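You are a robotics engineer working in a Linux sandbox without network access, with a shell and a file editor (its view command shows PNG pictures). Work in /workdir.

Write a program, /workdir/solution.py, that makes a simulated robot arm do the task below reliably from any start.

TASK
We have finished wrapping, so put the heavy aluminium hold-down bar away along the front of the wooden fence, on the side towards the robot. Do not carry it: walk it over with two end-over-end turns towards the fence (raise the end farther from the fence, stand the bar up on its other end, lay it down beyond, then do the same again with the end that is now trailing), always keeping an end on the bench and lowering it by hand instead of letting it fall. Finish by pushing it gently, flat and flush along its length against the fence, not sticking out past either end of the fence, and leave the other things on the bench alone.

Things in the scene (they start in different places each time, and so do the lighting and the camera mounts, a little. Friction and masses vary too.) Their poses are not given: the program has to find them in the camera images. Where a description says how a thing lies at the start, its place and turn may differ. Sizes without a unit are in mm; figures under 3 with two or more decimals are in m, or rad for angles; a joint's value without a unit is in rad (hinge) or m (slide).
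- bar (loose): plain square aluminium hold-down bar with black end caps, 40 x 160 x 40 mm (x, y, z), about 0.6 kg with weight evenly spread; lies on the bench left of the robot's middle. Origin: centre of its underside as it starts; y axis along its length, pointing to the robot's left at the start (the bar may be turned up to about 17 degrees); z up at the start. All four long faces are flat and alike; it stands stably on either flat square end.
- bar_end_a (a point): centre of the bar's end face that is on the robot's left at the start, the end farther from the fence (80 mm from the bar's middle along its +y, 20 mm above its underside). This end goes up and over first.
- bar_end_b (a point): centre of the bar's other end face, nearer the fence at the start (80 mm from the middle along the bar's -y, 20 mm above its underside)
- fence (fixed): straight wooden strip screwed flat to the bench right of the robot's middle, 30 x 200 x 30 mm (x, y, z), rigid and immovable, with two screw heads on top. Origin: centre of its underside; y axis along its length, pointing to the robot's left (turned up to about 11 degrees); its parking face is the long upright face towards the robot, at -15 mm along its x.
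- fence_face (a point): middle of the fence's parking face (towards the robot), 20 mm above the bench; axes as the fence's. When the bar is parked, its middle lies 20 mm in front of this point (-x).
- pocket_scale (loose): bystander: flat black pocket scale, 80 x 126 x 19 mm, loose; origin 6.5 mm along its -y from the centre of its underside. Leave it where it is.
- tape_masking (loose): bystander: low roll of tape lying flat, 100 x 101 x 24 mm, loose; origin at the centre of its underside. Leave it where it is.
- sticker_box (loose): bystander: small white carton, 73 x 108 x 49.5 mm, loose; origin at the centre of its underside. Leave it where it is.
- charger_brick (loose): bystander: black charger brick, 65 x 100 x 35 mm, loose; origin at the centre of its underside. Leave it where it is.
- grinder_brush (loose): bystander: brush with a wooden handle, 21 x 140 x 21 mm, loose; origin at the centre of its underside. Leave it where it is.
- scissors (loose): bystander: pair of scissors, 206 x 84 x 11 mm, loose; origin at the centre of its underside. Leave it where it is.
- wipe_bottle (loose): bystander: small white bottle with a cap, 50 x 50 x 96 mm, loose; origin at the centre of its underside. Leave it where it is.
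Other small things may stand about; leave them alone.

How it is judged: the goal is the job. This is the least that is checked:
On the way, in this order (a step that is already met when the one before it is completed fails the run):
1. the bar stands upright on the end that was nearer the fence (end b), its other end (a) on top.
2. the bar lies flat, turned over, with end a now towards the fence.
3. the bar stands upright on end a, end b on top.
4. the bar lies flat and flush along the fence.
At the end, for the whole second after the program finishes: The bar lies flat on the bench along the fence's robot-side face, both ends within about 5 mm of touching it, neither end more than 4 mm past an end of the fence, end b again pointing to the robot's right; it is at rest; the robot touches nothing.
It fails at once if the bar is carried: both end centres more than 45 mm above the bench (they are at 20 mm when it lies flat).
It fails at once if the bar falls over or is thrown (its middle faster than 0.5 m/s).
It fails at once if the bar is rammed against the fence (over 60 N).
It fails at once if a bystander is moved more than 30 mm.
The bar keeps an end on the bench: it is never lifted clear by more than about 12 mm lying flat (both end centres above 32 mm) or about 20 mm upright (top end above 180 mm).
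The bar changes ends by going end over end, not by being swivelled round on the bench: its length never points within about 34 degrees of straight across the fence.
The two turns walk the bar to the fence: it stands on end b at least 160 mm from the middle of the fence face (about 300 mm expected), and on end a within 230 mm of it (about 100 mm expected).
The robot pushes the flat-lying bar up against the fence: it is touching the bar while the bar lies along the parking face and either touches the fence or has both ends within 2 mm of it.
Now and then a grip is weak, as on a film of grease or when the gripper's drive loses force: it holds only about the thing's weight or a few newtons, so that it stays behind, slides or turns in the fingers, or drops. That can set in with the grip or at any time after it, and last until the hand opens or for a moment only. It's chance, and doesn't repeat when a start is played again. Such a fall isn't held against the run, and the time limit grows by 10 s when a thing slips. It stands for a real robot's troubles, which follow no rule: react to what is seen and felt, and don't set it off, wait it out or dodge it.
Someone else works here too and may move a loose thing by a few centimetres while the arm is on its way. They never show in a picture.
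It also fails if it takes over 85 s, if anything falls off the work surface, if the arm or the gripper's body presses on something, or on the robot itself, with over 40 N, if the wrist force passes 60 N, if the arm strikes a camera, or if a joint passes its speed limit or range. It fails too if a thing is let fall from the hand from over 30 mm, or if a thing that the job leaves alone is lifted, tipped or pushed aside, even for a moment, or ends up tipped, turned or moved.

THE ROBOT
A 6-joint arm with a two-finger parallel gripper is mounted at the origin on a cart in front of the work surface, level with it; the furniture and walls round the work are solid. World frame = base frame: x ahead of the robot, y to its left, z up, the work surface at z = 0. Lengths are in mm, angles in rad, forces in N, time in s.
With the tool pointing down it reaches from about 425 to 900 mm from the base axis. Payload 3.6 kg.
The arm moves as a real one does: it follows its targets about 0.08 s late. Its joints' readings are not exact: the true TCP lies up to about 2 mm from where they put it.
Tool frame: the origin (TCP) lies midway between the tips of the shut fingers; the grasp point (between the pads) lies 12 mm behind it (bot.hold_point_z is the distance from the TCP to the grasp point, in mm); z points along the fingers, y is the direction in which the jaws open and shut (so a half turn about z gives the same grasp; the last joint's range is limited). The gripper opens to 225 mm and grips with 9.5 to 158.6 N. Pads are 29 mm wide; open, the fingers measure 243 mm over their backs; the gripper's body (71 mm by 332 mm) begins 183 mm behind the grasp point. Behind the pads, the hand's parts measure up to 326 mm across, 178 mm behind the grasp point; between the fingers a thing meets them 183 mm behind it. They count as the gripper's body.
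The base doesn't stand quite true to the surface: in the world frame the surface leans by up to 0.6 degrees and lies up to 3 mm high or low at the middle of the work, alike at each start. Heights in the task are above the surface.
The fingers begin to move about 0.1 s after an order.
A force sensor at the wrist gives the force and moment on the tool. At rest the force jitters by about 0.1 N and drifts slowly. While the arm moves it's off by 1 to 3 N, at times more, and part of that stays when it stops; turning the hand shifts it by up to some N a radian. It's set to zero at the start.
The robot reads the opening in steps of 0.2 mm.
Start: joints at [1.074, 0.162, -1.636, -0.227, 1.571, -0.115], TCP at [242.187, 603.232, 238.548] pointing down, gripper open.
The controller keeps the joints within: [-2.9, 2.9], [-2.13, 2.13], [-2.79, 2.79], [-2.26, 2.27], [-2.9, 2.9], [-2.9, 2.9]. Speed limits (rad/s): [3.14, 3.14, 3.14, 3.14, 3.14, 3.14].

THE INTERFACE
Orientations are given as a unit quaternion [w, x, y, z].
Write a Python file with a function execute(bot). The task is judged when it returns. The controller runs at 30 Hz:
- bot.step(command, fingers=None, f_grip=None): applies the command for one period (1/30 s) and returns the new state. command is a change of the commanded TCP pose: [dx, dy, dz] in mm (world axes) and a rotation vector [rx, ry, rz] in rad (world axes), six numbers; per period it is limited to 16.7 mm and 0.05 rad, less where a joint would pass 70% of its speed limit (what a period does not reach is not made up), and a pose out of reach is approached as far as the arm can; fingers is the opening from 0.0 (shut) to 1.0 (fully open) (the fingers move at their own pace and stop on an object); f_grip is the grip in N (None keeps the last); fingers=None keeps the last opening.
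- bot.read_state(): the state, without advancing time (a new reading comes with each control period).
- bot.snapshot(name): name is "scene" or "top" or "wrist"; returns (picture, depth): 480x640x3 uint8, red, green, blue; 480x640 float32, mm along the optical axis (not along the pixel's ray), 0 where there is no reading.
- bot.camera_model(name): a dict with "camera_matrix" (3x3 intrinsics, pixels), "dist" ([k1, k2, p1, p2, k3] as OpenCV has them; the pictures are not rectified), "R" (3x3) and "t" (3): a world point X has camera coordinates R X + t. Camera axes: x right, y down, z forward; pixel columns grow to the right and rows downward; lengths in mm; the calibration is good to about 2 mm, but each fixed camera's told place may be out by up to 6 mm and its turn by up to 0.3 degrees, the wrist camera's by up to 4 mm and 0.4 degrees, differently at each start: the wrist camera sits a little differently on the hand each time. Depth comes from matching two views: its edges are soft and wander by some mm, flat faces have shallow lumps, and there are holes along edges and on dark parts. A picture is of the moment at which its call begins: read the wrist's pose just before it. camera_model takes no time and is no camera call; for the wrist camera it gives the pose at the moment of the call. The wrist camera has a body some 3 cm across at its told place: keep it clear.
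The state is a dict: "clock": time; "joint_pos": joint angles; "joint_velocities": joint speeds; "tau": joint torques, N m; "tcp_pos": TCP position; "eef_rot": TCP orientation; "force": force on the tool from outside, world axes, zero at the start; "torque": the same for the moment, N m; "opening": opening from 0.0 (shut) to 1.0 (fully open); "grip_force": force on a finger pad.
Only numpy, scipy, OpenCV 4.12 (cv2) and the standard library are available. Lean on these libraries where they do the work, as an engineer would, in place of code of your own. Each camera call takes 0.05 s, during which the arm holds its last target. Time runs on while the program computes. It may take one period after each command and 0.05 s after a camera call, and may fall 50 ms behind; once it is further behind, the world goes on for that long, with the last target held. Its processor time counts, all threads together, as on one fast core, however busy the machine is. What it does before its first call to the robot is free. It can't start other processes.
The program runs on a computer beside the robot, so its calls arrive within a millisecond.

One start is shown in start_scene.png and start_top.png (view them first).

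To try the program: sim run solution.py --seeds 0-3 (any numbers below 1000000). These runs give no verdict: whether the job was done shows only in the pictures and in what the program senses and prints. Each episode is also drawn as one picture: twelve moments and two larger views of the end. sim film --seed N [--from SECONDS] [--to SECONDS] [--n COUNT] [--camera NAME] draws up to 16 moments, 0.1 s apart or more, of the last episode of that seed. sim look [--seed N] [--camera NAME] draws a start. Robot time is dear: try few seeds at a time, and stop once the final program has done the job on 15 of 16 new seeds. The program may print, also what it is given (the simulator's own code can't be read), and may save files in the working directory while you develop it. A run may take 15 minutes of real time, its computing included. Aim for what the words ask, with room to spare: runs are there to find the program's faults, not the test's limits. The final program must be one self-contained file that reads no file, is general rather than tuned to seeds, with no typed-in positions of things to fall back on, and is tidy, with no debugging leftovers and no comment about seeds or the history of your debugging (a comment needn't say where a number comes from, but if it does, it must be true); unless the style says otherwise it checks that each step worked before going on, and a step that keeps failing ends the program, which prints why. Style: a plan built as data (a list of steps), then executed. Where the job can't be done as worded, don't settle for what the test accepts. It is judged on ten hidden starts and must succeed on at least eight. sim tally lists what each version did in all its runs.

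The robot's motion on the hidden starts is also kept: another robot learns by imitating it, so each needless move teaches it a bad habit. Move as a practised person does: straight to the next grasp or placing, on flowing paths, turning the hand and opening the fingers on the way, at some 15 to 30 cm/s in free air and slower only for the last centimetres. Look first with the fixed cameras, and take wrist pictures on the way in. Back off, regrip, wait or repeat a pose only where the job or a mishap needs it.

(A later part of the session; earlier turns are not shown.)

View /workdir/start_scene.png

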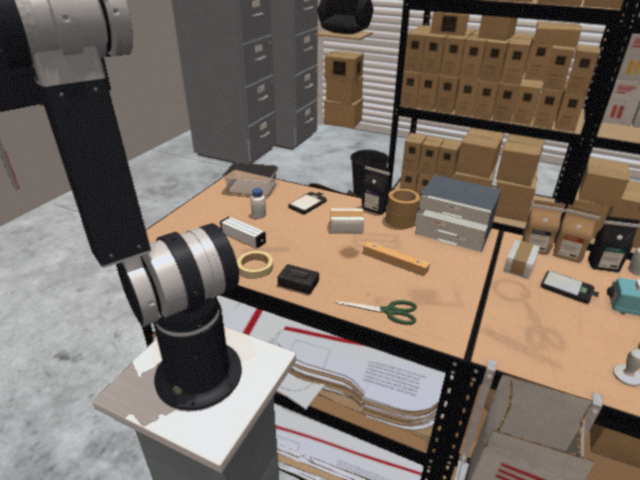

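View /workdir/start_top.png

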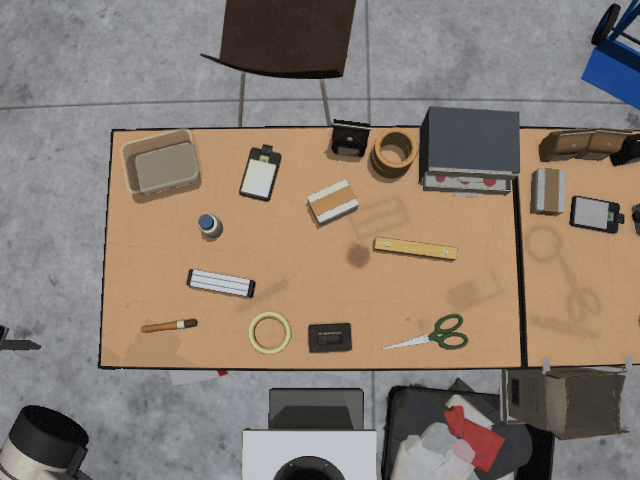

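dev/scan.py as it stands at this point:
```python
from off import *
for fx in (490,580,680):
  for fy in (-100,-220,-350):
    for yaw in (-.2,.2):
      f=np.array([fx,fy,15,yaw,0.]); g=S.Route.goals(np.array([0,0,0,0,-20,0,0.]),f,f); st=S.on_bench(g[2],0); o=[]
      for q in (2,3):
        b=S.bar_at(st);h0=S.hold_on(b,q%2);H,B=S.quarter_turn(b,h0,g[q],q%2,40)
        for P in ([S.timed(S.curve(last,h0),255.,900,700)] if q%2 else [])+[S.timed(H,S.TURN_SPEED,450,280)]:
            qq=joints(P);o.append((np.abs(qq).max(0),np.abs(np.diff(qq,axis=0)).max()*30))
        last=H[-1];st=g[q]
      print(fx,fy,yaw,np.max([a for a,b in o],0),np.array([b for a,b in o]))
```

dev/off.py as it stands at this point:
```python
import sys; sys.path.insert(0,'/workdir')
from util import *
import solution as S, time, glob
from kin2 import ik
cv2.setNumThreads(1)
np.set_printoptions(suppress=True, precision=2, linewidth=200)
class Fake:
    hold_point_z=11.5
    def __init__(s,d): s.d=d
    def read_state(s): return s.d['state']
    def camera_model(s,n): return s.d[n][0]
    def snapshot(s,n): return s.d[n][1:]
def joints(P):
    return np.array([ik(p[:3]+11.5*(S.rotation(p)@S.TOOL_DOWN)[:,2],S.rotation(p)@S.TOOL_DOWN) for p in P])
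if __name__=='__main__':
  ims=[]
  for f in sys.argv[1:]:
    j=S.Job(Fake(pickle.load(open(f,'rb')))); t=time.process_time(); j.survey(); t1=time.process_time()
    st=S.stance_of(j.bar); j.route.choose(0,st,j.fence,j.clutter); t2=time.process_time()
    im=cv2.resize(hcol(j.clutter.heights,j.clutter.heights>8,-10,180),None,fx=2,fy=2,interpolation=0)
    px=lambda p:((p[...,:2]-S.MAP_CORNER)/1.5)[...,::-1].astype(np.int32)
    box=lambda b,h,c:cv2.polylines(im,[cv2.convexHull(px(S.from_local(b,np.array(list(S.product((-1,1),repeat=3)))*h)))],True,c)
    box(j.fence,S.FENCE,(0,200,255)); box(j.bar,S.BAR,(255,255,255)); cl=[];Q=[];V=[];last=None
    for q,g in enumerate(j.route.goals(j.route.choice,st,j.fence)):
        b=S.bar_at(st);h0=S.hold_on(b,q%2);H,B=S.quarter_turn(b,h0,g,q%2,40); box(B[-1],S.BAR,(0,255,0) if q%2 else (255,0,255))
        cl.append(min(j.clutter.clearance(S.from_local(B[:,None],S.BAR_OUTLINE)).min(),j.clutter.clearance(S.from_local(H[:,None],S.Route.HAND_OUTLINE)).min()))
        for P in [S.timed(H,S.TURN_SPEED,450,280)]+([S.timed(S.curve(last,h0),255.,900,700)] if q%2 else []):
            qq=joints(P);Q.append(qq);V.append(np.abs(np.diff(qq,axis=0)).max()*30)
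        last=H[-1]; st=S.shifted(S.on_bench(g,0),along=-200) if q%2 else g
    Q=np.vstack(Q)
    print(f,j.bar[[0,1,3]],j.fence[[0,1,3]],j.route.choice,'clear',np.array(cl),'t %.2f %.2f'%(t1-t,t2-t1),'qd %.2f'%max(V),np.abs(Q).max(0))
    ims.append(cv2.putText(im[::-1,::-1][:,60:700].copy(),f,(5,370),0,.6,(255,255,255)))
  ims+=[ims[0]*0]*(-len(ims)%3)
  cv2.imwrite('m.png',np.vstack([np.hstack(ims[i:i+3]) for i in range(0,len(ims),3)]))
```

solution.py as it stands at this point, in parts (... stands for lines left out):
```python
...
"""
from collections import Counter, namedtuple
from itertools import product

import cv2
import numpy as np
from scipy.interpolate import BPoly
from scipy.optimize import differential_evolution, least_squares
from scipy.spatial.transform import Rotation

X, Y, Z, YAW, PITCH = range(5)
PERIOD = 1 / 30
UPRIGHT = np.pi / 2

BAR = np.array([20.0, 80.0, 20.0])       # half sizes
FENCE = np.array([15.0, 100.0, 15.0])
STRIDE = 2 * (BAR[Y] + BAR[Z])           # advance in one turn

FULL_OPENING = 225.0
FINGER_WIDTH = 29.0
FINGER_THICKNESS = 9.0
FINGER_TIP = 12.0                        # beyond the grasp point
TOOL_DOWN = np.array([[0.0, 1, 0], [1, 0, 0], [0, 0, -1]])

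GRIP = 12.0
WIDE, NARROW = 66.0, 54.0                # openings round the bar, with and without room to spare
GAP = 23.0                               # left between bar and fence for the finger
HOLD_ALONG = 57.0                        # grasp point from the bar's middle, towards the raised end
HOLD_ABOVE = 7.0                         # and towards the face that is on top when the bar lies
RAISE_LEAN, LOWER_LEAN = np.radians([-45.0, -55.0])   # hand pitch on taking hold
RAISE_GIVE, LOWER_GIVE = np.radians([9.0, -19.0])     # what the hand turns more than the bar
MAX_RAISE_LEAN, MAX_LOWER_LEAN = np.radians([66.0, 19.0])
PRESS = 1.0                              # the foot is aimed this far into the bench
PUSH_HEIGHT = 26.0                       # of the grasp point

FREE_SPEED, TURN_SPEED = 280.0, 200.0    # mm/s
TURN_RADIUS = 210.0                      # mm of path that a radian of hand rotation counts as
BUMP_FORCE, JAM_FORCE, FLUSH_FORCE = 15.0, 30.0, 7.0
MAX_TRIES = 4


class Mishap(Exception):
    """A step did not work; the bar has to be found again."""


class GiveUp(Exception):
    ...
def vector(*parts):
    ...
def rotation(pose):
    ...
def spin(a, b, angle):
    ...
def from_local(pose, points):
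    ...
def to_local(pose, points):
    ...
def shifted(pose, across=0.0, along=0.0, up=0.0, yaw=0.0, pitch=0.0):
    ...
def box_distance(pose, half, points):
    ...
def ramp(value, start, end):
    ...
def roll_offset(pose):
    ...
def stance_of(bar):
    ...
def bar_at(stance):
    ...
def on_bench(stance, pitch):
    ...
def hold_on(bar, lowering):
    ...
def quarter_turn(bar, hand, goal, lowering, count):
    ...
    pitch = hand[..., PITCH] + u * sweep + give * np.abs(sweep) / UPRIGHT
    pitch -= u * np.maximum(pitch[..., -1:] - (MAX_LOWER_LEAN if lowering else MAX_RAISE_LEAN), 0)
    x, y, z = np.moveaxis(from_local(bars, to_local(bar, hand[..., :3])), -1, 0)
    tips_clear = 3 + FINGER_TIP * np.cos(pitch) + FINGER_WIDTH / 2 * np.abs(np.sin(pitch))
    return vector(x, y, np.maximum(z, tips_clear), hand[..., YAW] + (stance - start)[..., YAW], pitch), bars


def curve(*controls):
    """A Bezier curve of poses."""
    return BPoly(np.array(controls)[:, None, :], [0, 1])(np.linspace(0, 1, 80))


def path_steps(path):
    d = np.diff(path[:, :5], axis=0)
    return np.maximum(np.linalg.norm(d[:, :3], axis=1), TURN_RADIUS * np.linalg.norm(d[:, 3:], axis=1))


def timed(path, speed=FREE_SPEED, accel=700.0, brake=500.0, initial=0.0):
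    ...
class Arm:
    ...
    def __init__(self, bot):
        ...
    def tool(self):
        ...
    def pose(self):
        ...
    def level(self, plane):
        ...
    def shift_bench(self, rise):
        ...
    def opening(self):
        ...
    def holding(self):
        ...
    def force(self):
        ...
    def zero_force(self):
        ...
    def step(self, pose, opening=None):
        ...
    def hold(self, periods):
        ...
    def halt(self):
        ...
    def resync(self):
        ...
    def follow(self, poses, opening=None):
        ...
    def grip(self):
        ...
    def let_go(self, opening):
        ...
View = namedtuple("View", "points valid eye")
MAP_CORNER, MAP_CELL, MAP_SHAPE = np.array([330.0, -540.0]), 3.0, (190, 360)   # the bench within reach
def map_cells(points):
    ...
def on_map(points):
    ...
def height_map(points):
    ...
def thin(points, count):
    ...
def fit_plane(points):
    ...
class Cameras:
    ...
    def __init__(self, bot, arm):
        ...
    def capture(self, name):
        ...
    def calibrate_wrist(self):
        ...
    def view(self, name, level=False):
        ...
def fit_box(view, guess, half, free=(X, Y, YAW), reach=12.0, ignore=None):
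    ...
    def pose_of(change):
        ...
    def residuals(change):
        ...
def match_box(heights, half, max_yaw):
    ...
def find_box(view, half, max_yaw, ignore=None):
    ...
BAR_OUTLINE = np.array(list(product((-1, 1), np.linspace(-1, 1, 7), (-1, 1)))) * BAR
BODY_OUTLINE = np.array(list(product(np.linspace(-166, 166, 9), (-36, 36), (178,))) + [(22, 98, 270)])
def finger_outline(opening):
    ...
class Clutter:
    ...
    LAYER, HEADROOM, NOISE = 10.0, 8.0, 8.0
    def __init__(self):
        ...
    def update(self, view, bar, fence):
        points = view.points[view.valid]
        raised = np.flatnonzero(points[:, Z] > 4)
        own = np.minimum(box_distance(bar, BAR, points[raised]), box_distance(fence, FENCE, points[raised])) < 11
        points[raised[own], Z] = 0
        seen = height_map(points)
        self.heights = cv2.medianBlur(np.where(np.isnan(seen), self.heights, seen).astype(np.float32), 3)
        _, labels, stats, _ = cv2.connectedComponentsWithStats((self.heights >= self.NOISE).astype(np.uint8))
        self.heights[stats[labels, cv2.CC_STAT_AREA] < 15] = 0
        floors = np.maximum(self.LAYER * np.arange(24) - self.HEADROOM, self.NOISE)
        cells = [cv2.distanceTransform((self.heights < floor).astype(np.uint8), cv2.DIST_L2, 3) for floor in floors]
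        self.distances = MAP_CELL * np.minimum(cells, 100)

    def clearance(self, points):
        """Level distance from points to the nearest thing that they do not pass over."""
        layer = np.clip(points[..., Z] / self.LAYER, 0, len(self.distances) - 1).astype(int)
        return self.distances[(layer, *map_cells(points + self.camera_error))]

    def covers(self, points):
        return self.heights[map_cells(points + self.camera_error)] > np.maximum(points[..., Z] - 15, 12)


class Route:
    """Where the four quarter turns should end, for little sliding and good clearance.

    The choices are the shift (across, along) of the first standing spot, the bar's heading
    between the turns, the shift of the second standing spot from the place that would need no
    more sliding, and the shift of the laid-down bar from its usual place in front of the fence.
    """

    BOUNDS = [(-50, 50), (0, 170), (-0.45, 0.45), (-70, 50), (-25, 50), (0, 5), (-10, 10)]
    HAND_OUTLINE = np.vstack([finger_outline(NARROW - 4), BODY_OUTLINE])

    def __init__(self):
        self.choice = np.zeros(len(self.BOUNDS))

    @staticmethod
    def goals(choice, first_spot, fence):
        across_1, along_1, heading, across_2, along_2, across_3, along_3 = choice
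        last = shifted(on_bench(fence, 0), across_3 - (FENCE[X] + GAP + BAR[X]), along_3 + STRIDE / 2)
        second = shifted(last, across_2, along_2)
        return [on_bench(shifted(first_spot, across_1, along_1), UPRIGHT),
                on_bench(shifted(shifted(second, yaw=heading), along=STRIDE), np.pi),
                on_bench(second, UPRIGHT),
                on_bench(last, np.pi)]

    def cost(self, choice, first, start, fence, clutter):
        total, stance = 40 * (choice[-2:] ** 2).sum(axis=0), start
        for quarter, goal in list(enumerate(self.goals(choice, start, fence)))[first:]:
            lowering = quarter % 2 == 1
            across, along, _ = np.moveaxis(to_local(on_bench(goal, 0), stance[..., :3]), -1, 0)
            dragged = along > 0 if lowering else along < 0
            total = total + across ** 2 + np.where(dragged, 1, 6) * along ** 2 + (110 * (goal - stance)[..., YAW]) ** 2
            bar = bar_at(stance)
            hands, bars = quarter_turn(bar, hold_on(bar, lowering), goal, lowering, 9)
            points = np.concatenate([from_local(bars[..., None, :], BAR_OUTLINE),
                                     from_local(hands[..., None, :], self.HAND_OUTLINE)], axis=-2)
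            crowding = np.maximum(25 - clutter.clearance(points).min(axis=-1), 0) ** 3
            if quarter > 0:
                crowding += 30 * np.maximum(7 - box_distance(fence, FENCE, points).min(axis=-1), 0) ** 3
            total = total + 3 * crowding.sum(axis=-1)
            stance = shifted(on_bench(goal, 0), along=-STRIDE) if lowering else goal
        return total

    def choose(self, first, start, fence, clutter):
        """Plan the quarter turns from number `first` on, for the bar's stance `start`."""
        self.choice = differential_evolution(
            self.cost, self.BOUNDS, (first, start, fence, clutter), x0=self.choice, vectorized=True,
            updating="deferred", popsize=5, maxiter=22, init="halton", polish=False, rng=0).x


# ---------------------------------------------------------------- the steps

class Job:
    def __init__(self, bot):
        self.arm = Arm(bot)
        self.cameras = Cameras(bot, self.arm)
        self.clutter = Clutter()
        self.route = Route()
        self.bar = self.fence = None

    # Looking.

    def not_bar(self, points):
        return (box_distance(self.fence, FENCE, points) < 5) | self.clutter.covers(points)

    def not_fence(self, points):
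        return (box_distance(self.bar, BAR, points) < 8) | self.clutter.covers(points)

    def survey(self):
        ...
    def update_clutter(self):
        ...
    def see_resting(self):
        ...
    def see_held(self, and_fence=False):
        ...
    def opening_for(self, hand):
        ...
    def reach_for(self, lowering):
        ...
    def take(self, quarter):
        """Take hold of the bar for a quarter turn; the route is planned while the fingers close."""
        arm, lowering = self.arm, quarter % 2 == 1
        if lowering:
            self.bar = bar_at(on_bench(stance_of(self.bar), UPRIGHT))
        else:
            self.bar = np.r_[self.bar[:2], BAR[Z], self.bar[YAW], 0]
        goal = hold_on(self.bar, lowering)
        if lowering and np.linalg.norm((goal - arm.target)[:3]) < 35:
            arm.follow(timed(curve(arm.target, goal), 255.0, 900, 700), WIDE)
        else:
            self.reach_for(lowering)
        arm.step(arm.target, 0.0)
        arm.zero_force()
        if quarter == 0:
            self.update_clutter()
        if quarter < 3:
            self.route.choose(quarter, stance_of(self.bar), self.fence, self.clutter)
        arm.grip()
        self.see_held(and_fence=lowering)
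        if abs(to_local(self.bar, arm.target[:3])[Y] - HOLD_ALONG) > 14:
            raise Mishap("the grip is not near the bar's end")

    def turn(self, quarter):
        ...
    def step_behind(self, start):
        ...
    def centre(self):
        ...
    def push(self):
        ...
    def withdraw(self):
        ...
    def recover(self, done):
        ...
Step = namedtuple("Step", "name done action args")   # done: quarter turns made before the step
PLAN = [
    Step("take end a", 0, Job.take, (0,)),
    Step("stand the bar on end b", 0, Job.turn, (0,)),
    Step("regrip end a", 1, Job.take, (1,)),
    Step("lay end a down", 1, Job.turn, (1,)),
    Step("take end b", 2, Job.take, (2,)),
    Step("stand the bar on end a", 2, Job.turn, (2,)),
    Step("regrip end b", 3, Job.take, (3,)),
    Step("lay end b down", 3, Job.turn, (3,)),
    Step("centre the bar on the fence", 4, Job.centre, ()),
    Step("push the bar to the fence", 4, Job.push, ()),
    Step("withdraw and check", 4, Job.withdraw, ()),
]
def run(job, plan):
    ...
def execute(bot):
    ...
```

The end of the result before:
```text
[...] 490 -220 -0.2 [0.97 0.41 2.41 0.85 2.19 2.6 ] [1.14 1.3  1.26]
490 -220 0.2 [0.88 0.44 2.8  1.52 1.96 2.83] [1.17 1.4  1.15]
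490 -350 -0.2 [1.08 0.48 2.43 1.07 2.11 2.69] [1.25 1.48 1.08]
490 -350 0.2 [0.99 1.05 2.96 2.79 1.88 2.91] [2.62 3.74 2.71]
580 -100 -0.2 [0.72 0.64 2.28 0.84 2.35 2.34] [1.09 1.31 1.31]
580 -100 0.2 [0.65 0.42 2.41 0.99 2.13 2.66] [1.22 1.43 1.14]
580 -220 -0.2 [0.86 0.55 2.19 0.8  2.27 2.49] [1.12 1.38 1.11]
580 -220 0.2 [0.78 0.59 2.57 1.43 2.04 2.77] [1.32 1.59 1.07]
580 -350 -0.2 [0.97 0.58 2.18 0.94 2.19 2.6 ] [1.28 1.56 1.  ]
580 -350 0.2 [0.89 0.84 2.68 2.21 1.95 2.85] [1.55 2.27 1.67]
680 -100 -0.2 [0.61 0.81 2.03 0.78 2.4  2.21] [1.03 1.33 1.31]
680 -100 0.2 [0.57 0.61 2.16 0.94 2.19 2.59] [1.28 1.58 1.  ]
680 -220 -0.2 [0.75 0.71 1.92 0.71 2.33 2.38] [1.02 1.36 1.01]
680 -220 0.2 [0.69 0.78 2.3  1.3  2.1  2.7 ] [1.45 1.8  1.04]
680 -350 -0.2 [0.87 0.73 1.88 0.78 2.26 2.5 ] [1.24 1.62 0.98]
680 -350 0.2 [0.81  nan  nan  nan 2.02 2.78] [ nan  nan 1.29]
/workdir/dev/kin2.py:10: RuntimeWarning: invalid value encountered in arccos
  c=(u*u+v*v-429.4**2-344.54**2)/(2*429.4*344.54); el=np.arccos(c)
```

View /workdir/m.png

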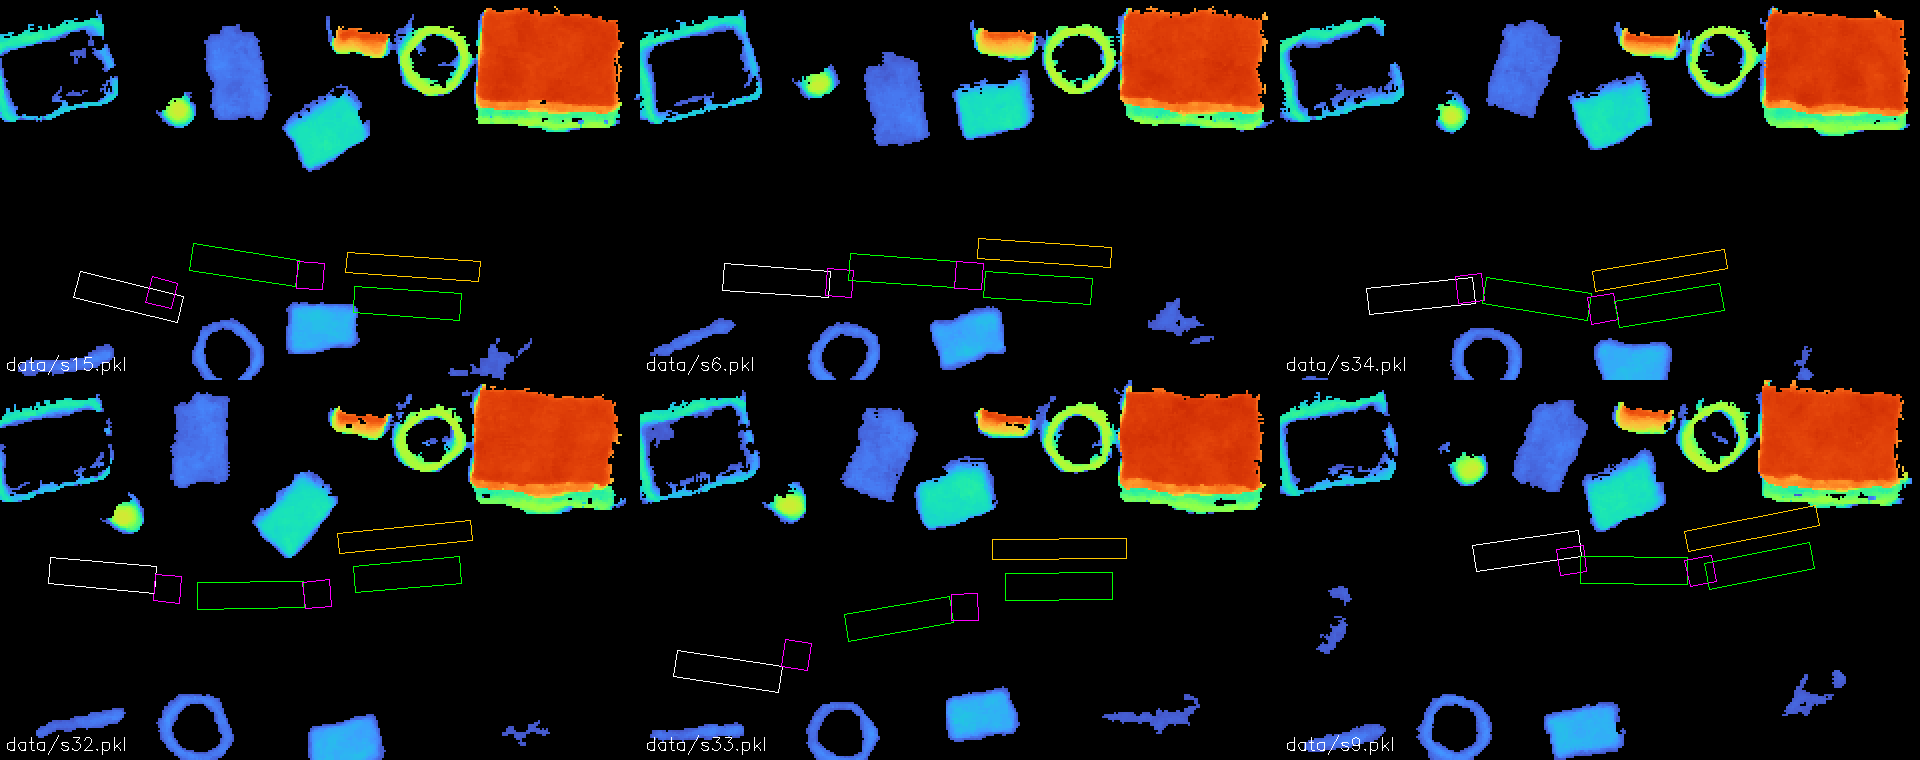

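```bash
cd /workdir; cat > dev/scan2.py <<'E'
from off import *
for fx,fy,yaw in ((490,-350,.2),(680,-350,.2),(580,-350,.2)):
      f=np.array([fx,fy,15,yaw,0.]); g=S.Route.goals(np.array([0,0,0,0,-20,0,0.]),f,f); st=S.on_bench(g[2],0); o=[]
      for q in (2,3):
        b=S.bar_at(st);h0=S.hold_on(b,q%2);H,B=S.quarter_turn(b,h0,g[q],q%2,7); print(np.c_[H,joints(H)]); st=g[q]
E
python3 dev/scan2.py
```

```text
[[ 386.07 -129.25   27.      0.2    -0.79    0.17    0.93   -2.96   -2.35    0.79   -1.62]
 [ 388.39 -140.67   60.61    0.2    -0.46   -0.15    0.19   -2.87   -1.65    1.14   -1.96]
 [ 392.4  -160.47   90.88    0.2    -0.15   -0.46   -0.18   -2.61   -0.96    1.45   -2.24]
 [ 397.84 -187.28  114.97    0.2     0.14   -0.69   -0.14   -2.3    -0.48    1.66   -2.46]
 [ 404.33 -219.3   131.15    0.2     0.41   -0.83    0.06   -1.95   -0.08    1.78   -2.64]
 [ 411.43 -254.32  138.32    0.2     0.68   -0.93    0.34   -1.56    0.3     1.84   -2.79]
 [ 418.65 -289.98  136.      0.2     0.94   -0.99    0.68   -1.09    0.71    1.88   -2.91]]
[[ 415.87 -276.26  137.      0.2    -0.96   -0.14    1.05   -2.87   -2.79    0.69   -2.12]
 [ 423.07 -311.75  138.39    0.2    -0.71   -0.39    0.46   -2.78   -2.12    1.     -2.29]
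 [ 429.61 -344.04  131.15    0.2    -0.47   -0.59    0.17   -2.59   -1.54    1.25   -2.42]
 [ 435.11 -371.14  114.97    0.2    -0.26   -0.74    0.13   -2.38   -1.14    1.42   -2.52]
 [ 439.43 -392.47   90.88    0.2    -0.06   -0.84    0.2    -2.17   -0.85    1.54   -2.61]
 [ 442.54 -407.81   60.54    0.2     0.12   -0.9     0.32   -1.97   -0.62    1.62   -2.68]
 [ 444.48 -417.39   26.      0.2     0.28   -0.95    0.46   -1.79   -0.42    1.68   -2.73]]
[[ 576.07 -129.25   27.      0.2    -0.79    0.11    0.68   -2.39   -1.59    0.79   -1.7 ]
 [ 578.39 -140.67   60.61    0.2    -0.46   -0.1     0.38   -2.33   -1.29    1.13   -1.9 ]
 [ 582.4  -160.47   90.88    0.2    -0.15   -0.31    0.24   -2.16   -0.9     1.44   -2.09]
 [ 587.84 -187.28  114.97    0.2     0.14   -0.49    0.26   -1.88   -0.48    1.68   -2.27]
 [ 594.33 -219.3   131.15    0.2     0.41   -0.64    0.41   -1.53   -0.05    1.84   -2.45]
 [ 601.43 -254.32  138.32    0.2     0.68   -0.74    0.67   -1.07    0.42    1.95   -2.62]
 [ 608.65 -289.98  136.      0.2     0.94   -0.81     nan     nan     nan    2.02   -2.78]]
[[ 605.87 -276.26  137.      0.2    -0.96   -0.09    0.71   -2.32   -1.85    0.67   -2.05]
 [ 613.07 -311.75  138.39    0.2    -0.71   -0.26    0.5    -2.25   -1.54    0.95   -2.15]
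 [ 619.61 -344.04  131.15    0.2    -0.47   -0.41    0.41   -2.09   -1.22    1.19   -2.24]
 [ 625.11 -371.14  114.97    0.2    -0.26   -0.54    0.42   -1.91   -0.93    1.38   -2.33]
 [ 629.43 -392.47   90.88    0.2    -0.06   -0.64    0.49   -1.71   -0.67    1.53   -2.41]
 [ 632.54 -407.81   60.54    0.2     0.12   -0.71    0.61   -1.5    -0.44    1.64   -2.48]
 [ 634.48 -417.39   26.      0.2     0.28   -0.76    0.74   -1.29   -0.23    1.73   -2.55]]
[[ 476.07 -129.25   27.      0.2    -0.79    0.13    0.68   -2.68   -1.86    0.79   -1.67]
 [ 478.39 -140.67   60.61    0.2    -0.46   -0.12    0.26   -2.62   -1.46    1.14   -1.92]
 [ 482.4  -160.47   90.88    0.2    -0.15   -0.37    0.04   -2.41   -0.96    1.44   -2.15]
 [ 487.84 -187.28  114.97    0.2     0.14   -0.58    0.06   -2.12   -0.51    1.67   -2.36]
 [ 494.33 -219.3   131.15    0.2     0.41   -0.73    0.22   -1.78   -0.09    1.81   -2.54]
 [ 501.43 -254.32  138.32    0.2     0.68   -0.83    0.48   -1.36    0.33    1.9    -2.7 ]
 [ 508.65 -289.98  136.      0.2     0.94   -0.89    0.84   -0.8     0.82    1.95   -2.85]]
[[ 505.87 -276.26  137.      0.2    -0.96   -0.11    0.76   -2.61   -2.21    0.68   -2.08]
 [ 513.07 -311.75  138.39    0.2    -0.71   -0.31    0.43   -2.53   -1.79    0.97   -2.21]
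 [ 519.61 -344.04  131.15    0.2    -0.47   -0.49    0.27   -2.37   -1.39    1.21   -2.32]
 [ 525.11 -371.14  114.97    0.2    -0.26   -0.63    0.26   -2.17   -1.05    1.4    -2.42]
 [ 529.43 -392.47   90.88    0.2    -0.06   -0.73    0.34   -1.97   -0.78    1.53   -2.5 ]
 [ 532.54 -407.81   60.54    0.2     0.12   -0.8     0.45   -1.77   -0.55    1.63   -2.58]
 [ 534.48 -417.39   26.      0.2     0.28   -0.85    0.58   -1.58   -0.35    1.71   -2.64]]
/workdir/dev/kin2.py:10: RuntimeWarning: invalid value encountered in arccos
  c=(u*u+v*v-429.4**2-344.54**2)/(2*429.4*344.54); el=np.arccos(c)
```

```bash
cd /workdir; python3 - <<'E'
s=open('solution.py').read()
def rep(a,b):
    global s
    assert s.count(a)==1,a
    s=s.replace(a,b)
rep("from scipy.optimize import differential_evolution, least_squares\n","from scipy.ndimage import map_coordinates\nfrom scipy.optimize import least_squares\n")
rep('''GRIP = 12.0
''','''# Link lengths fitted to the arm's joint and TCP readings; the last ends at the grasp point.
SHOULDER, UPPER_ARM, FOREARM, SIDE_OFFSET, WRIST, HAND = 279.9, 429.4, 344.5, 74.8, 240.9, 376.3
EASY_JOINTS = np.array([[-2.0, -1.0, -2.6, -1.7, 0.45, -2.78], [2.0, 1.3, -0.9, 1.7, 2.65, 2.78]])

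GRIP = 12.0
''')
rep('''TURN_RADIUS = 210.0                      # mm of path that a radian of hand rotation counts as
''','''TURN_RADIUS = 210.0                      # mm of path that a radian of hand rotation counts as
JOINT_RADIUS = 160.0                     # and a radian of any joint
''')
rep('''def curve(*controls):''','''def joint_angles(hand):
    """Inverse kinematics on the branch that the arm starts in (elbow up, wrist out)."""
    turned = hand * [0, 0, 0, 1, 1]
    tool_x, tool_y, tool_z = (from_local(turned, axis) for axis in TOOL_DOWN)
    wrist = hand[..., :3] - HAND * tool_z
    base = np.arctan2(wrist[..., Y], wrist[..., X]) - np.arcsin(SIDE_OFFSET / np.hypot(wrist[..., X], wrist[..., Y]))
    outward, sideways = spin(tool_z[..., X], tool_z[..., Y], -base)
    link = np.arctan2(-tool_z[..., Z], outward)    # the wrist link's angle from the vertical
    axis = vector(*spin(np.sin(link), 0.0, base), np.cos(link))
    point = wrist - WRIST * axis
    reach, height = spin(point[..., X], point[..., Y], -base)[0], point[..., Z] - SHOULDER
    cosine = (reach ** 2 + height ** 2 - UPPER_ARM ** 2 - FOREARM ** 2) / (2 * UPPER_ARM * FOREARM)
    elbow = np.arccos(np.clip(cosine, -1, 1))
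    shoulder = np.arctan2(reach, height) - np.arctan2(FOREARM * np.sin(elbow), UPPER_ARM + FOREARM * np.cos(elbow))
    roll = np.arctan2((axis * tool_x).sum(axis=-1), (axis * tool_y).sum(axis=-1)) - np.pi / 2
    return vector(base, shoulder, -elbow, link - shoulder - elbow, np.arccos(-sideways), roll)


def curve(*controls):''')
rep('''    d = np.diff(path[:, :5], axis=0)
    return np.maximum(np.linalg.norm(d[:, :3], axis=1), TURN_RADIUS * np.linalg.norm(d[:, 3:], axis=1))
''','''    """The length of each piece of a path that has hand poses in its first five columns."""
    d = np.diff(path[:, :5], axis=0)
    joints = np.abs(np.diff(joint_angles(path[:, :5]), axis=0)).max(axis=1)
    return np.max([np.linalg.norm(d[:, :3], axis=1), TURN_RADIUS * np.linalg.norm(d[:, 3:], axis=1),
                   JOINT_RADIUS * joints], axis=0)
''')
rep('''        cells = [cv2.distanceTransform((self.heights < floor).astype(np.uint8), cv2.DIST_L2, 3) for floor in floors]
        self.distances = MAP_CELL * np.minimum(cells, 100)
''','''        outside, inside = (np.minimum([cv2.distanceTransform(mask.astype(np.uint8), cv2.DIST_L2, 3) for mask in masks], 99)
                           for masks in (self.heights < floors[:, None, None], self.heights >= floors[:, None, None]))
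        self.distances = MAP_CELL * (outside - inside)
''')
rep('''        layer = np.clip(points[..., Z] / self.LAYER, 0, len(self.distances) - 1).astype(int)
        return self.distances[(layer, *map_cells(points + self.camera_error))]
''','''        cells = (points[..., :2] + self.camera_error[:2] - MAP_CORNER) / MAP_CELL - 0.5
        place = [points[..., Z] // self.LAYER, cells[..., X], cells[..., Y]]
        return map_coordinates(self.distances, place, order=1, mode="nearest")
''')
a=s.index('class Route:'); b=s.index('# ---------------------------------------------------------------- the steps')
s=s[:a]+'''class Route:
    """Where the four quarter turns should end: little sliding, good clearance, an easy arm posture.

    The choices, in mm and hundredths of a radian, are the shift (across, along) of the first
    standing spot, the bar's heading between the turns, the shift and heading of the second
    standing spot, and the shift of the laid-down bar's foot from its usual place at the fence.
    """

    BOUNDS = np.array([(-50, 50), (-1, 170), (-45, 45), (-70, 50), (-25, 50), (-35, 20), (-1, 18), (-10, 10)]).T
    HAND_OUTLINE = np.vstack([finger_outline(NARROW), BODY_OUTLINE])

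    def __init__(self):
        self.choice = np.zeros(self.BOUNDS.shape[1])

    @staticmethod
    def goals(choice, first_spot, fence):
        across_1, along_1, heading_1, across_2, along_2, heading_2, across_3, along_3 = choice.T
        last = shifted(on_bench(fence, 0), across_3 - (FENCE[X] + GAP + BAR[X]), along_3 + STRIDE / 2)
        second = shifted(last, across_2, along_2)
        return [on_bench(shifted(first_spot, across_1, along_1), UPRIGHT),
                on_bench(shifted(shifted(second, yaw=heading_1 / 100), along=STRIDE), np.pi),
                on_bench(shifted(second, yaw=heading_2 / 100), UPRIGHT),
                on_bench(shifted(last, yaw=-across_3 / (STRIDE / 2 + HOLD_ALONG)), np.pi)]

    def penalties(self, choices, first, start, fence, clutter):
        """One row of residuals for each row of choices."""
        terms, stance = [choices * [0.1, 0.1, 0.1, 0.1, 0.1, 0.1, 5, 7]], np.tile(start, (len(choices), 1))
        for quarter, goal in list(enumerate(self.goals(choices, start, fence)))[first:]:
            lowering = quarter % 2 == 1
            across, along, _ = to_local(on_bench(goal, 0), stance[:, :3]).T
            dragged = along > 0 if lowering else along < 0
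            terms.append(vector(across, np.where(dragged, 1, 2.5) * along, 110 * (goal - stance)[:, YAW]))
            bar = bar_at(stance)
            hands, bars = quarter_turn(bar, hold_on(bar, lowering), goal, lowering, 10)
            points = np.concatenate([from_local(bars[..., None, :], BAR_OUTLINE),
                                     from_local(hands[..., None, :], self.HAND_OUTLINE)], axis=-2)
            terms.append(1.7 * np.maximum(25 - clutter.clearance(points).min(axis=-1), 0) ** 1.5)
            if quarter > 0:
                terms.append(12 * np.maximum(7 - box_distance(fence, FENCE, points).min(axis=-1), 0) ** 1.5)
            joints = joint_angles(hands)
            terms.append(800 * np.abs(joints - np.clip(joints, *EASY_JOINTS)).max(axis=-1))
            stance = shifted(on_bench(goal, 0), along=-STRIDE) if lowering else goal
        return np.hstack(terms)

    def choose(self, first, start, fence, clutter):
        """Plan the quarter turns from number `first` on, for the bar's stance `start`."""
        def penalties(choices):
            return self.penalties(np.atleast_2d(choices), first, start, fence, clutter)

        def slopes(choice):
            ahead, behind = np.split(penalties(choice + np.vstack([np.eye(len(choice)), -np.eye(len(choice))])), 2)
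            return (ahead - behind).T / 2

        trials = np.vstack([self.choice, np.random.default_rng(0).uniform(*self.BOUNDS, (50, len(self.choice)))])
        best = trials[np.argmin((penalties(trials) ** 2).sum(axis=1))]
        middle = self.BOUNDS.mean(axis=0)
        self.choice = middle + least_squares(
            lambda x: penalties(middle + x)[0], best - middle, lambda x: slopes(middle + x),
            (self.BOUNDS - middle) * 1.001, ftol=2e-3, max_nfev=16).x.clip(*(self.BOUNDS - middle))


'''+s[b:]
rep("goal), 255.0, 900, 700), WIDE)","goal), accel=900, brake=700), WIDE)")
open('solution.py','w').write(s)
E
sed -i 's/255.,900,700/280.,900,700/' dev/off.py dev/scan.py
sed -i 's/^    Q=np.vstack(Q)/    Q=np.vstack(Q); assert np.abs(S.joint_angles(P)-qq).max()<2e-3,(S.joint_angles(P)[0],qq[0])/' dev/off.py
OMP_NUM_THREADS=1 OPENBLAS_NUM_THREADS=1 python3 dev/off.py data/s[0-9]*.pkl
cat > dev/scan.py <<'E'
from off import *
c=S.Clutter(); c.distances=np.full((24,)+S.MAP_SHAPE,99.)
for fx in (490,580,680):
  for fy in (-100,-350):
    for yaw in (-.2,.2):
     for bar in ((fx-30,max(fy+400,80),0.3),(500,320,-.3)):
      f=np.array([fx,fy,15,yaw,0.]); st=S.stance_of(np.array([*bar[:2],20,bar[2],0])); r=S.Route(); r.choose(0,st,f,c); g=r.goals(r.choice,st,f); o=[]
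      for q in range(4):
        b=S.bar_at(st);h0=S.hold_on(b,q%2);H,B=S.quarter_turn(b,h0,g[q],q%2,40)
        for P in ([S.timed(S.curve(last,h0),280.,900,700)] if q%2 else [])+[S.timed(H,S.TURN_SPEED,450,280)]:
            qq=joints(P);o.append((np.abs(qq).max(0),np.abs(np.diff(qq,axis=0)).max()*30))
        last=H[-1];st=S.shifted(S.on_bench(g[q],0),along=-200) if q%2 else g[q]
      print(fx,fy,yaw,bar,np.max([a for a,b in o],0),'%.2f'%max([b for a,b in o]),r.choice.round())
E
python3 dev/scan.py
```

View /workdir/m.png

```text
data/s0.pkl [577.97 134.69  -0.32] [ 607.93 -248.47    0.06] [  5.18   7.37 -17.45  -7.52  -0.85  -8.67  -0.04  -0.1 ] clear [87.54 93.3  77.88 82.78] t 0.30 0.16 qd 1.65 [0.83 0.78 2.32 0.97 2.44 2.62]
data/s1.pkl [559.99 185.44   0.26] [ 597.56 -210.59   -0.02] [-14.04   4.8    2.53  14.73  -0.14   1.08   0.55  -0.01] clear [79.61 37.87 45.68 81.75] t 0.25 0.14 qd 1.59 [0.76 0.57 2.21 0.89 2.25 2.58]
data/s15.pkl [454.39 256.9   -0.24] [ 500.11 -169.31   -0.07] [ 48.03  29.81 -25.6   15.63  50.   -35.    17.85 -10.  ] clear [39.   16.66 14.18  3.25] t 0.25 0.25 qd 1.74 [0.87 0.72 2.56 1.13 2.48 2.27]
data/s2.pkl [510.36 218.82  -0.21] [ 585.92 -154.43   -0.15] [ 11.29  27.67  17.54 -12.88  -4.4    8.94  -0.65  -0.56] clear [54.29 38.97 53.18 55.  ] t 0.20 0.15 qd 1.68 [0.73 0.73 2.44 0.9  2.45 2.51]
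data/s21.pkl [542.29 284.38  -0.24] [ 651.84 -284.04   -0.16] [ 42.04  -1.    16.41 -35.57  50.     8.43  -0.83   1.86] clear [51.36 33.33 47.73 52.21] t 0.17 0.16 qd 1.73 [0.76 0.91 2.41 1.   2.49 2.52]
data/s22.pkl [627.01 206.63   0.09] [ 664.23 -263.09    0.11] [-30.09  -1.    -9.53  10.56  35.01  -4.92   0.55   0.73] clear [15.05 55.05 46.25 51.98] t 0.23 0.17 qd 1.73 [0.72 0.75 2.16 0.97 2.35 2.61]
data/s28.pkl [593.05 266.9   -0.29] [ 666.51 -197.87    0.17] [ 18.79  -1.   -19.59  -2.41  36.69  -9.82   0.2    0.77] clear [83.03 57.39 70.39 58.68] t 0.18 0.17 qd 1.75 [0.67 1.02 2.4  1.05 2.5  2.57]
data/s3.pkl [545.09 215.98   0.03] [ 660.12 -235.72   -0.13] [ 14.01  -1.    24.31 -17.56  20.4   12.38  -0.88   0.42] clear [69.45 46.62 46.22 74.28] t 0.19 0.18 qd 1.63 [0.71 0.67 2.13 0.84 2.37 2.54]
data/s32.pkl [607.32 296.24  -0.09] [ 664.63 -157.63    0.09] [ -7.98  -1.   -11.75 -18.12  33.9   -5.7   -0.49   0.7 ] clear [44.53 20.63 35.81 47.34] t 0.18 0.14 qd 1.72 [0.69 0.97 2.2  0.88 2.47 2.51]
data/s33.pkl [462.46 317.72  -0.15] [ 646.8  -179.21    0.01] [ 39.22  -1.    16.27 -32.32  46.89   8.36  -0.83   0.97] clear [52.86 53.46 77.45 93.92] t 0.19 0.13 qd 1.74 [0.8  0.8  2.51 0.98 2.48 2.57]
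data/s34.pkl [456.  238.8   0.1] [ 494.75 -120.04    0.17] [  5.91  20.58 -32.47  11.42  -4.17 -16.4    6.48  -1.61] clear [35.9  38.77 21.92 20.56] t 0.15 0.12 qd 1.39 [0.82 0.56 2.58 1.02 2.34 2.62]
data/s4.pkl [563.72 163.27  -0.28] [ 544.26 -104.53   -0.15] [ -0.82  93.83 -21.65 -11.53 -15.01 -10.68  -0.33  -1.92] clear [76.02 49.87 48.95 60.96] t 0.23 0.17 qd 1.73 [0.8  0.77 2.53 1.18 2.5  2.37]
data/s5.pkl [524.22 299.57  -0.12] [ 583.11 -283.94   -0.18] [ 18.12  -1.    14.29 -25.47  50.     7.42  -0.97   2.31] clear [68.84 75.39 85.28 85.23] t 0.20 0.14 qd 1.74 [0.83 0.84 2.37 0.9  2.47 2.55]
data/s6.pkl [479.07 245.21  -0.07] [ 520.95 -157.02   -0.07] [ 6.55  6.63  6.66  4.39  3.76  1.99 11.44  3.3 ] clear [30.53 28.28 26.1  19.48] t 0.27 0.25 qd 1.54 [0.78 0.67 2.42 0.9  2.4  2.56]
data/s7.pkl [554.3  317.9   -0.12] [ 658.07 -272.33    0.12] [28.16 -1.   -9.04  6.2  50.   -4.63  0.39  2.89] clear [112.99  72.8   60.99  58.25] t 0.20 0.17 qd 1.73 [0.74 0.93 2.29 1.   2.49 2.62]
data/s8.pkl [463.71 243.65   0.17] [ 595.81 -339.82   -0.02] [ -4.64  -1.    14.37 -20.37  50.     7.45  -0.92   2.65] clear [ 31.03  31.22  34.84 105.09] t 0.17 0.13 qd 1.72 [0.85 0.58 2.44 1.2  2.3  2.71]
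data/s9.pkl [643.25  79.08   0.14] [ 677.37 -257.8     0.2 ] [-19.95  41.1  -22.64   6.51  -5.75 -11.49   0.67  -0.73] clear [22.96 23.37 24.9  40.4 ] t 0.23 0.21 qd 1.72 [0.75 0.74 2.19 1.1  2.27 2.65]
490 -100 -0.2 (460, 300, 0.3) [0.93 0.58 2.5  0.98 2.31 2.48] 1.35 [-11.   6.  20.  12.   0.  10.   0.   0.]
490 -100 -0.2 (500, 320, -0.3) [0.8  0.93 2.63 1.23 2.51 2.39] 1.74 [46. -1. -8.  2.  4. -4.  0.  0.]
490 -100 0.2 (460, 300, 0.3) [0.93 0.58 2.59 0.97 2.3  2.65] 1.35 [-27.   1. -23.  16.   1. -12.   1.   0.]
490 -100 0.2 (500, 320, -0.3) [0.79 0.93 2.64 1.23 2.51 2.6 ] 1.74 [ 42.  -1. -41.  17.  -1. -22.   1.  -0.]
490 -350 -0.2 (460, 80, 0.3) [1.01 0.49 2.53 1.12 2.1  2.72] 1.62 [-14.  -1.  20.  10.  12.  10.   0.   0.]
490 -350 -0.2 (500, 320, -0.3) [1.01 0.93 2.62 1.22 2.51 2.64] 1.74 [ 50.  -1.   2. -11.  50.   1.  -0.   4.]
490 -350 0.2 (460, 80, 0.3) [1.04 0.49 2.61 1.32 2.07 2.77] 1.61 [-27.  -1. -26.  19.  20. -25.   2.   0.]
490 -350 0.2 (500, 320, -0.3) [1.01 0.93 2.62 1.22 2.51 2.73] 1.74 [ 50.  -1. -39.  32.  50. -28.   2.   4.]
580 -100 -0.2 (550, 300, 0.3) [0.83 0.68 2.28 0.92 2.33 2.38] 1.37 [-11.   6.  20.  12.   0.  10.   0.   0.]
580 -100 -0.2 (500, 320, -0.3) [0.73 0.93 2.62 1.23 2.51 2.38] 1.74 [ 50.   0.  14. -17.  -2.   7.  -1.  -0.]
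580 -100 0.2 (550, 300, 0.3) [0.83 0.68 2.36 0.95 2.32 2.56] 1.48 [-27.   1. -23.  16.   1. -12.   1.   0.]
580 -100 0.2 (500, 320, -0.3) [0.73 0.93 2.63 1.23 2.51 2.55] 1.74 [ 48.  -1. -29.  -0.  12. -15.   0.   0.]
580 -350 -0.2 (550, 80, 0.3) [0.9  0.62 2.33 1.07 2.17 2.67] 1.73 [-14.  -1.  20.  10.  12.  10.   0.   0.]
580 -350 -0.2 (500, 320, -0.3) [0.91 0.93 2.62 1.22 2.51 2.61] 1.74 [ 50.  -1.  13. -43.  50.   7.  -1.   4.]
580 -350 0.2 (550, 80, 0.3) [0.88 0.73 2.54 1.69 2.12 2.78] 1.73 [-32.  -1. -22.  17.  14.  -8.   1.   0.]
580 -350 0.2 (500, 320, -0.3) [0.86 0.93 2.62 1.32 2.51 2.73] 1.74 [ 50.  -1. -22.  27.  50. -12.   1.   4.]
680 -100 -0.2 (650, 300, 0.3) [0.74 0.81 2.03 0.82 2.38 2.34] 1.40 [-11.   6.  20.  12.   0.  10.   0.   0.]
680 -100 -0.2 (500, 320, -0.3) [0.73 0.93 2.62 1.23 2.51 2.4 ] 1.74 [ 50.   0.  40. -42.  -2.  20.  -1.  -0.]
680 -100 0.2 (650, 300, 0.3) [0.74 0.81 2.09 0.86 2.34 2.48] 1.55 [-27.   1. -23.  16.   1. -12.   1.   0.]
680 -100 0.2 (500, 320, -0.3) [0.73 0.93 2.62 1.22 2.51 2.57] 1.74 [ 50.  -1.  -5. -24.  17.  -2.  -1.   0.]
680 -350 -0.2 (650, 80, 0.3) [0.8  0.79 2.07 1.01 2.23 2.61] 1.73 [-14.  -1.  20.  10.  12.  10.   0.   0.]
680 -350 -0.2 (500, 320, -0.3) [0.81 0.93 2.62 1.22 2.51 2.58] 1.74 [ 50.  -1.  28. -70.  50.  14.  -1.   3.]
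680 -350 0.2 (650, 80, 0.3) [0.82 0.81 2.11 1.08 2.17 2.63] 1.74 [-28.  -1. -25.  18.  19. -21.   1.   0.]
680 -350 0.2 (500, 320, -0.3) [0.78 0.93 2.62 1.39 2.51 2.72] 1.75 [50. -1. -9. -4. 50. -7.  0.  5.]
```

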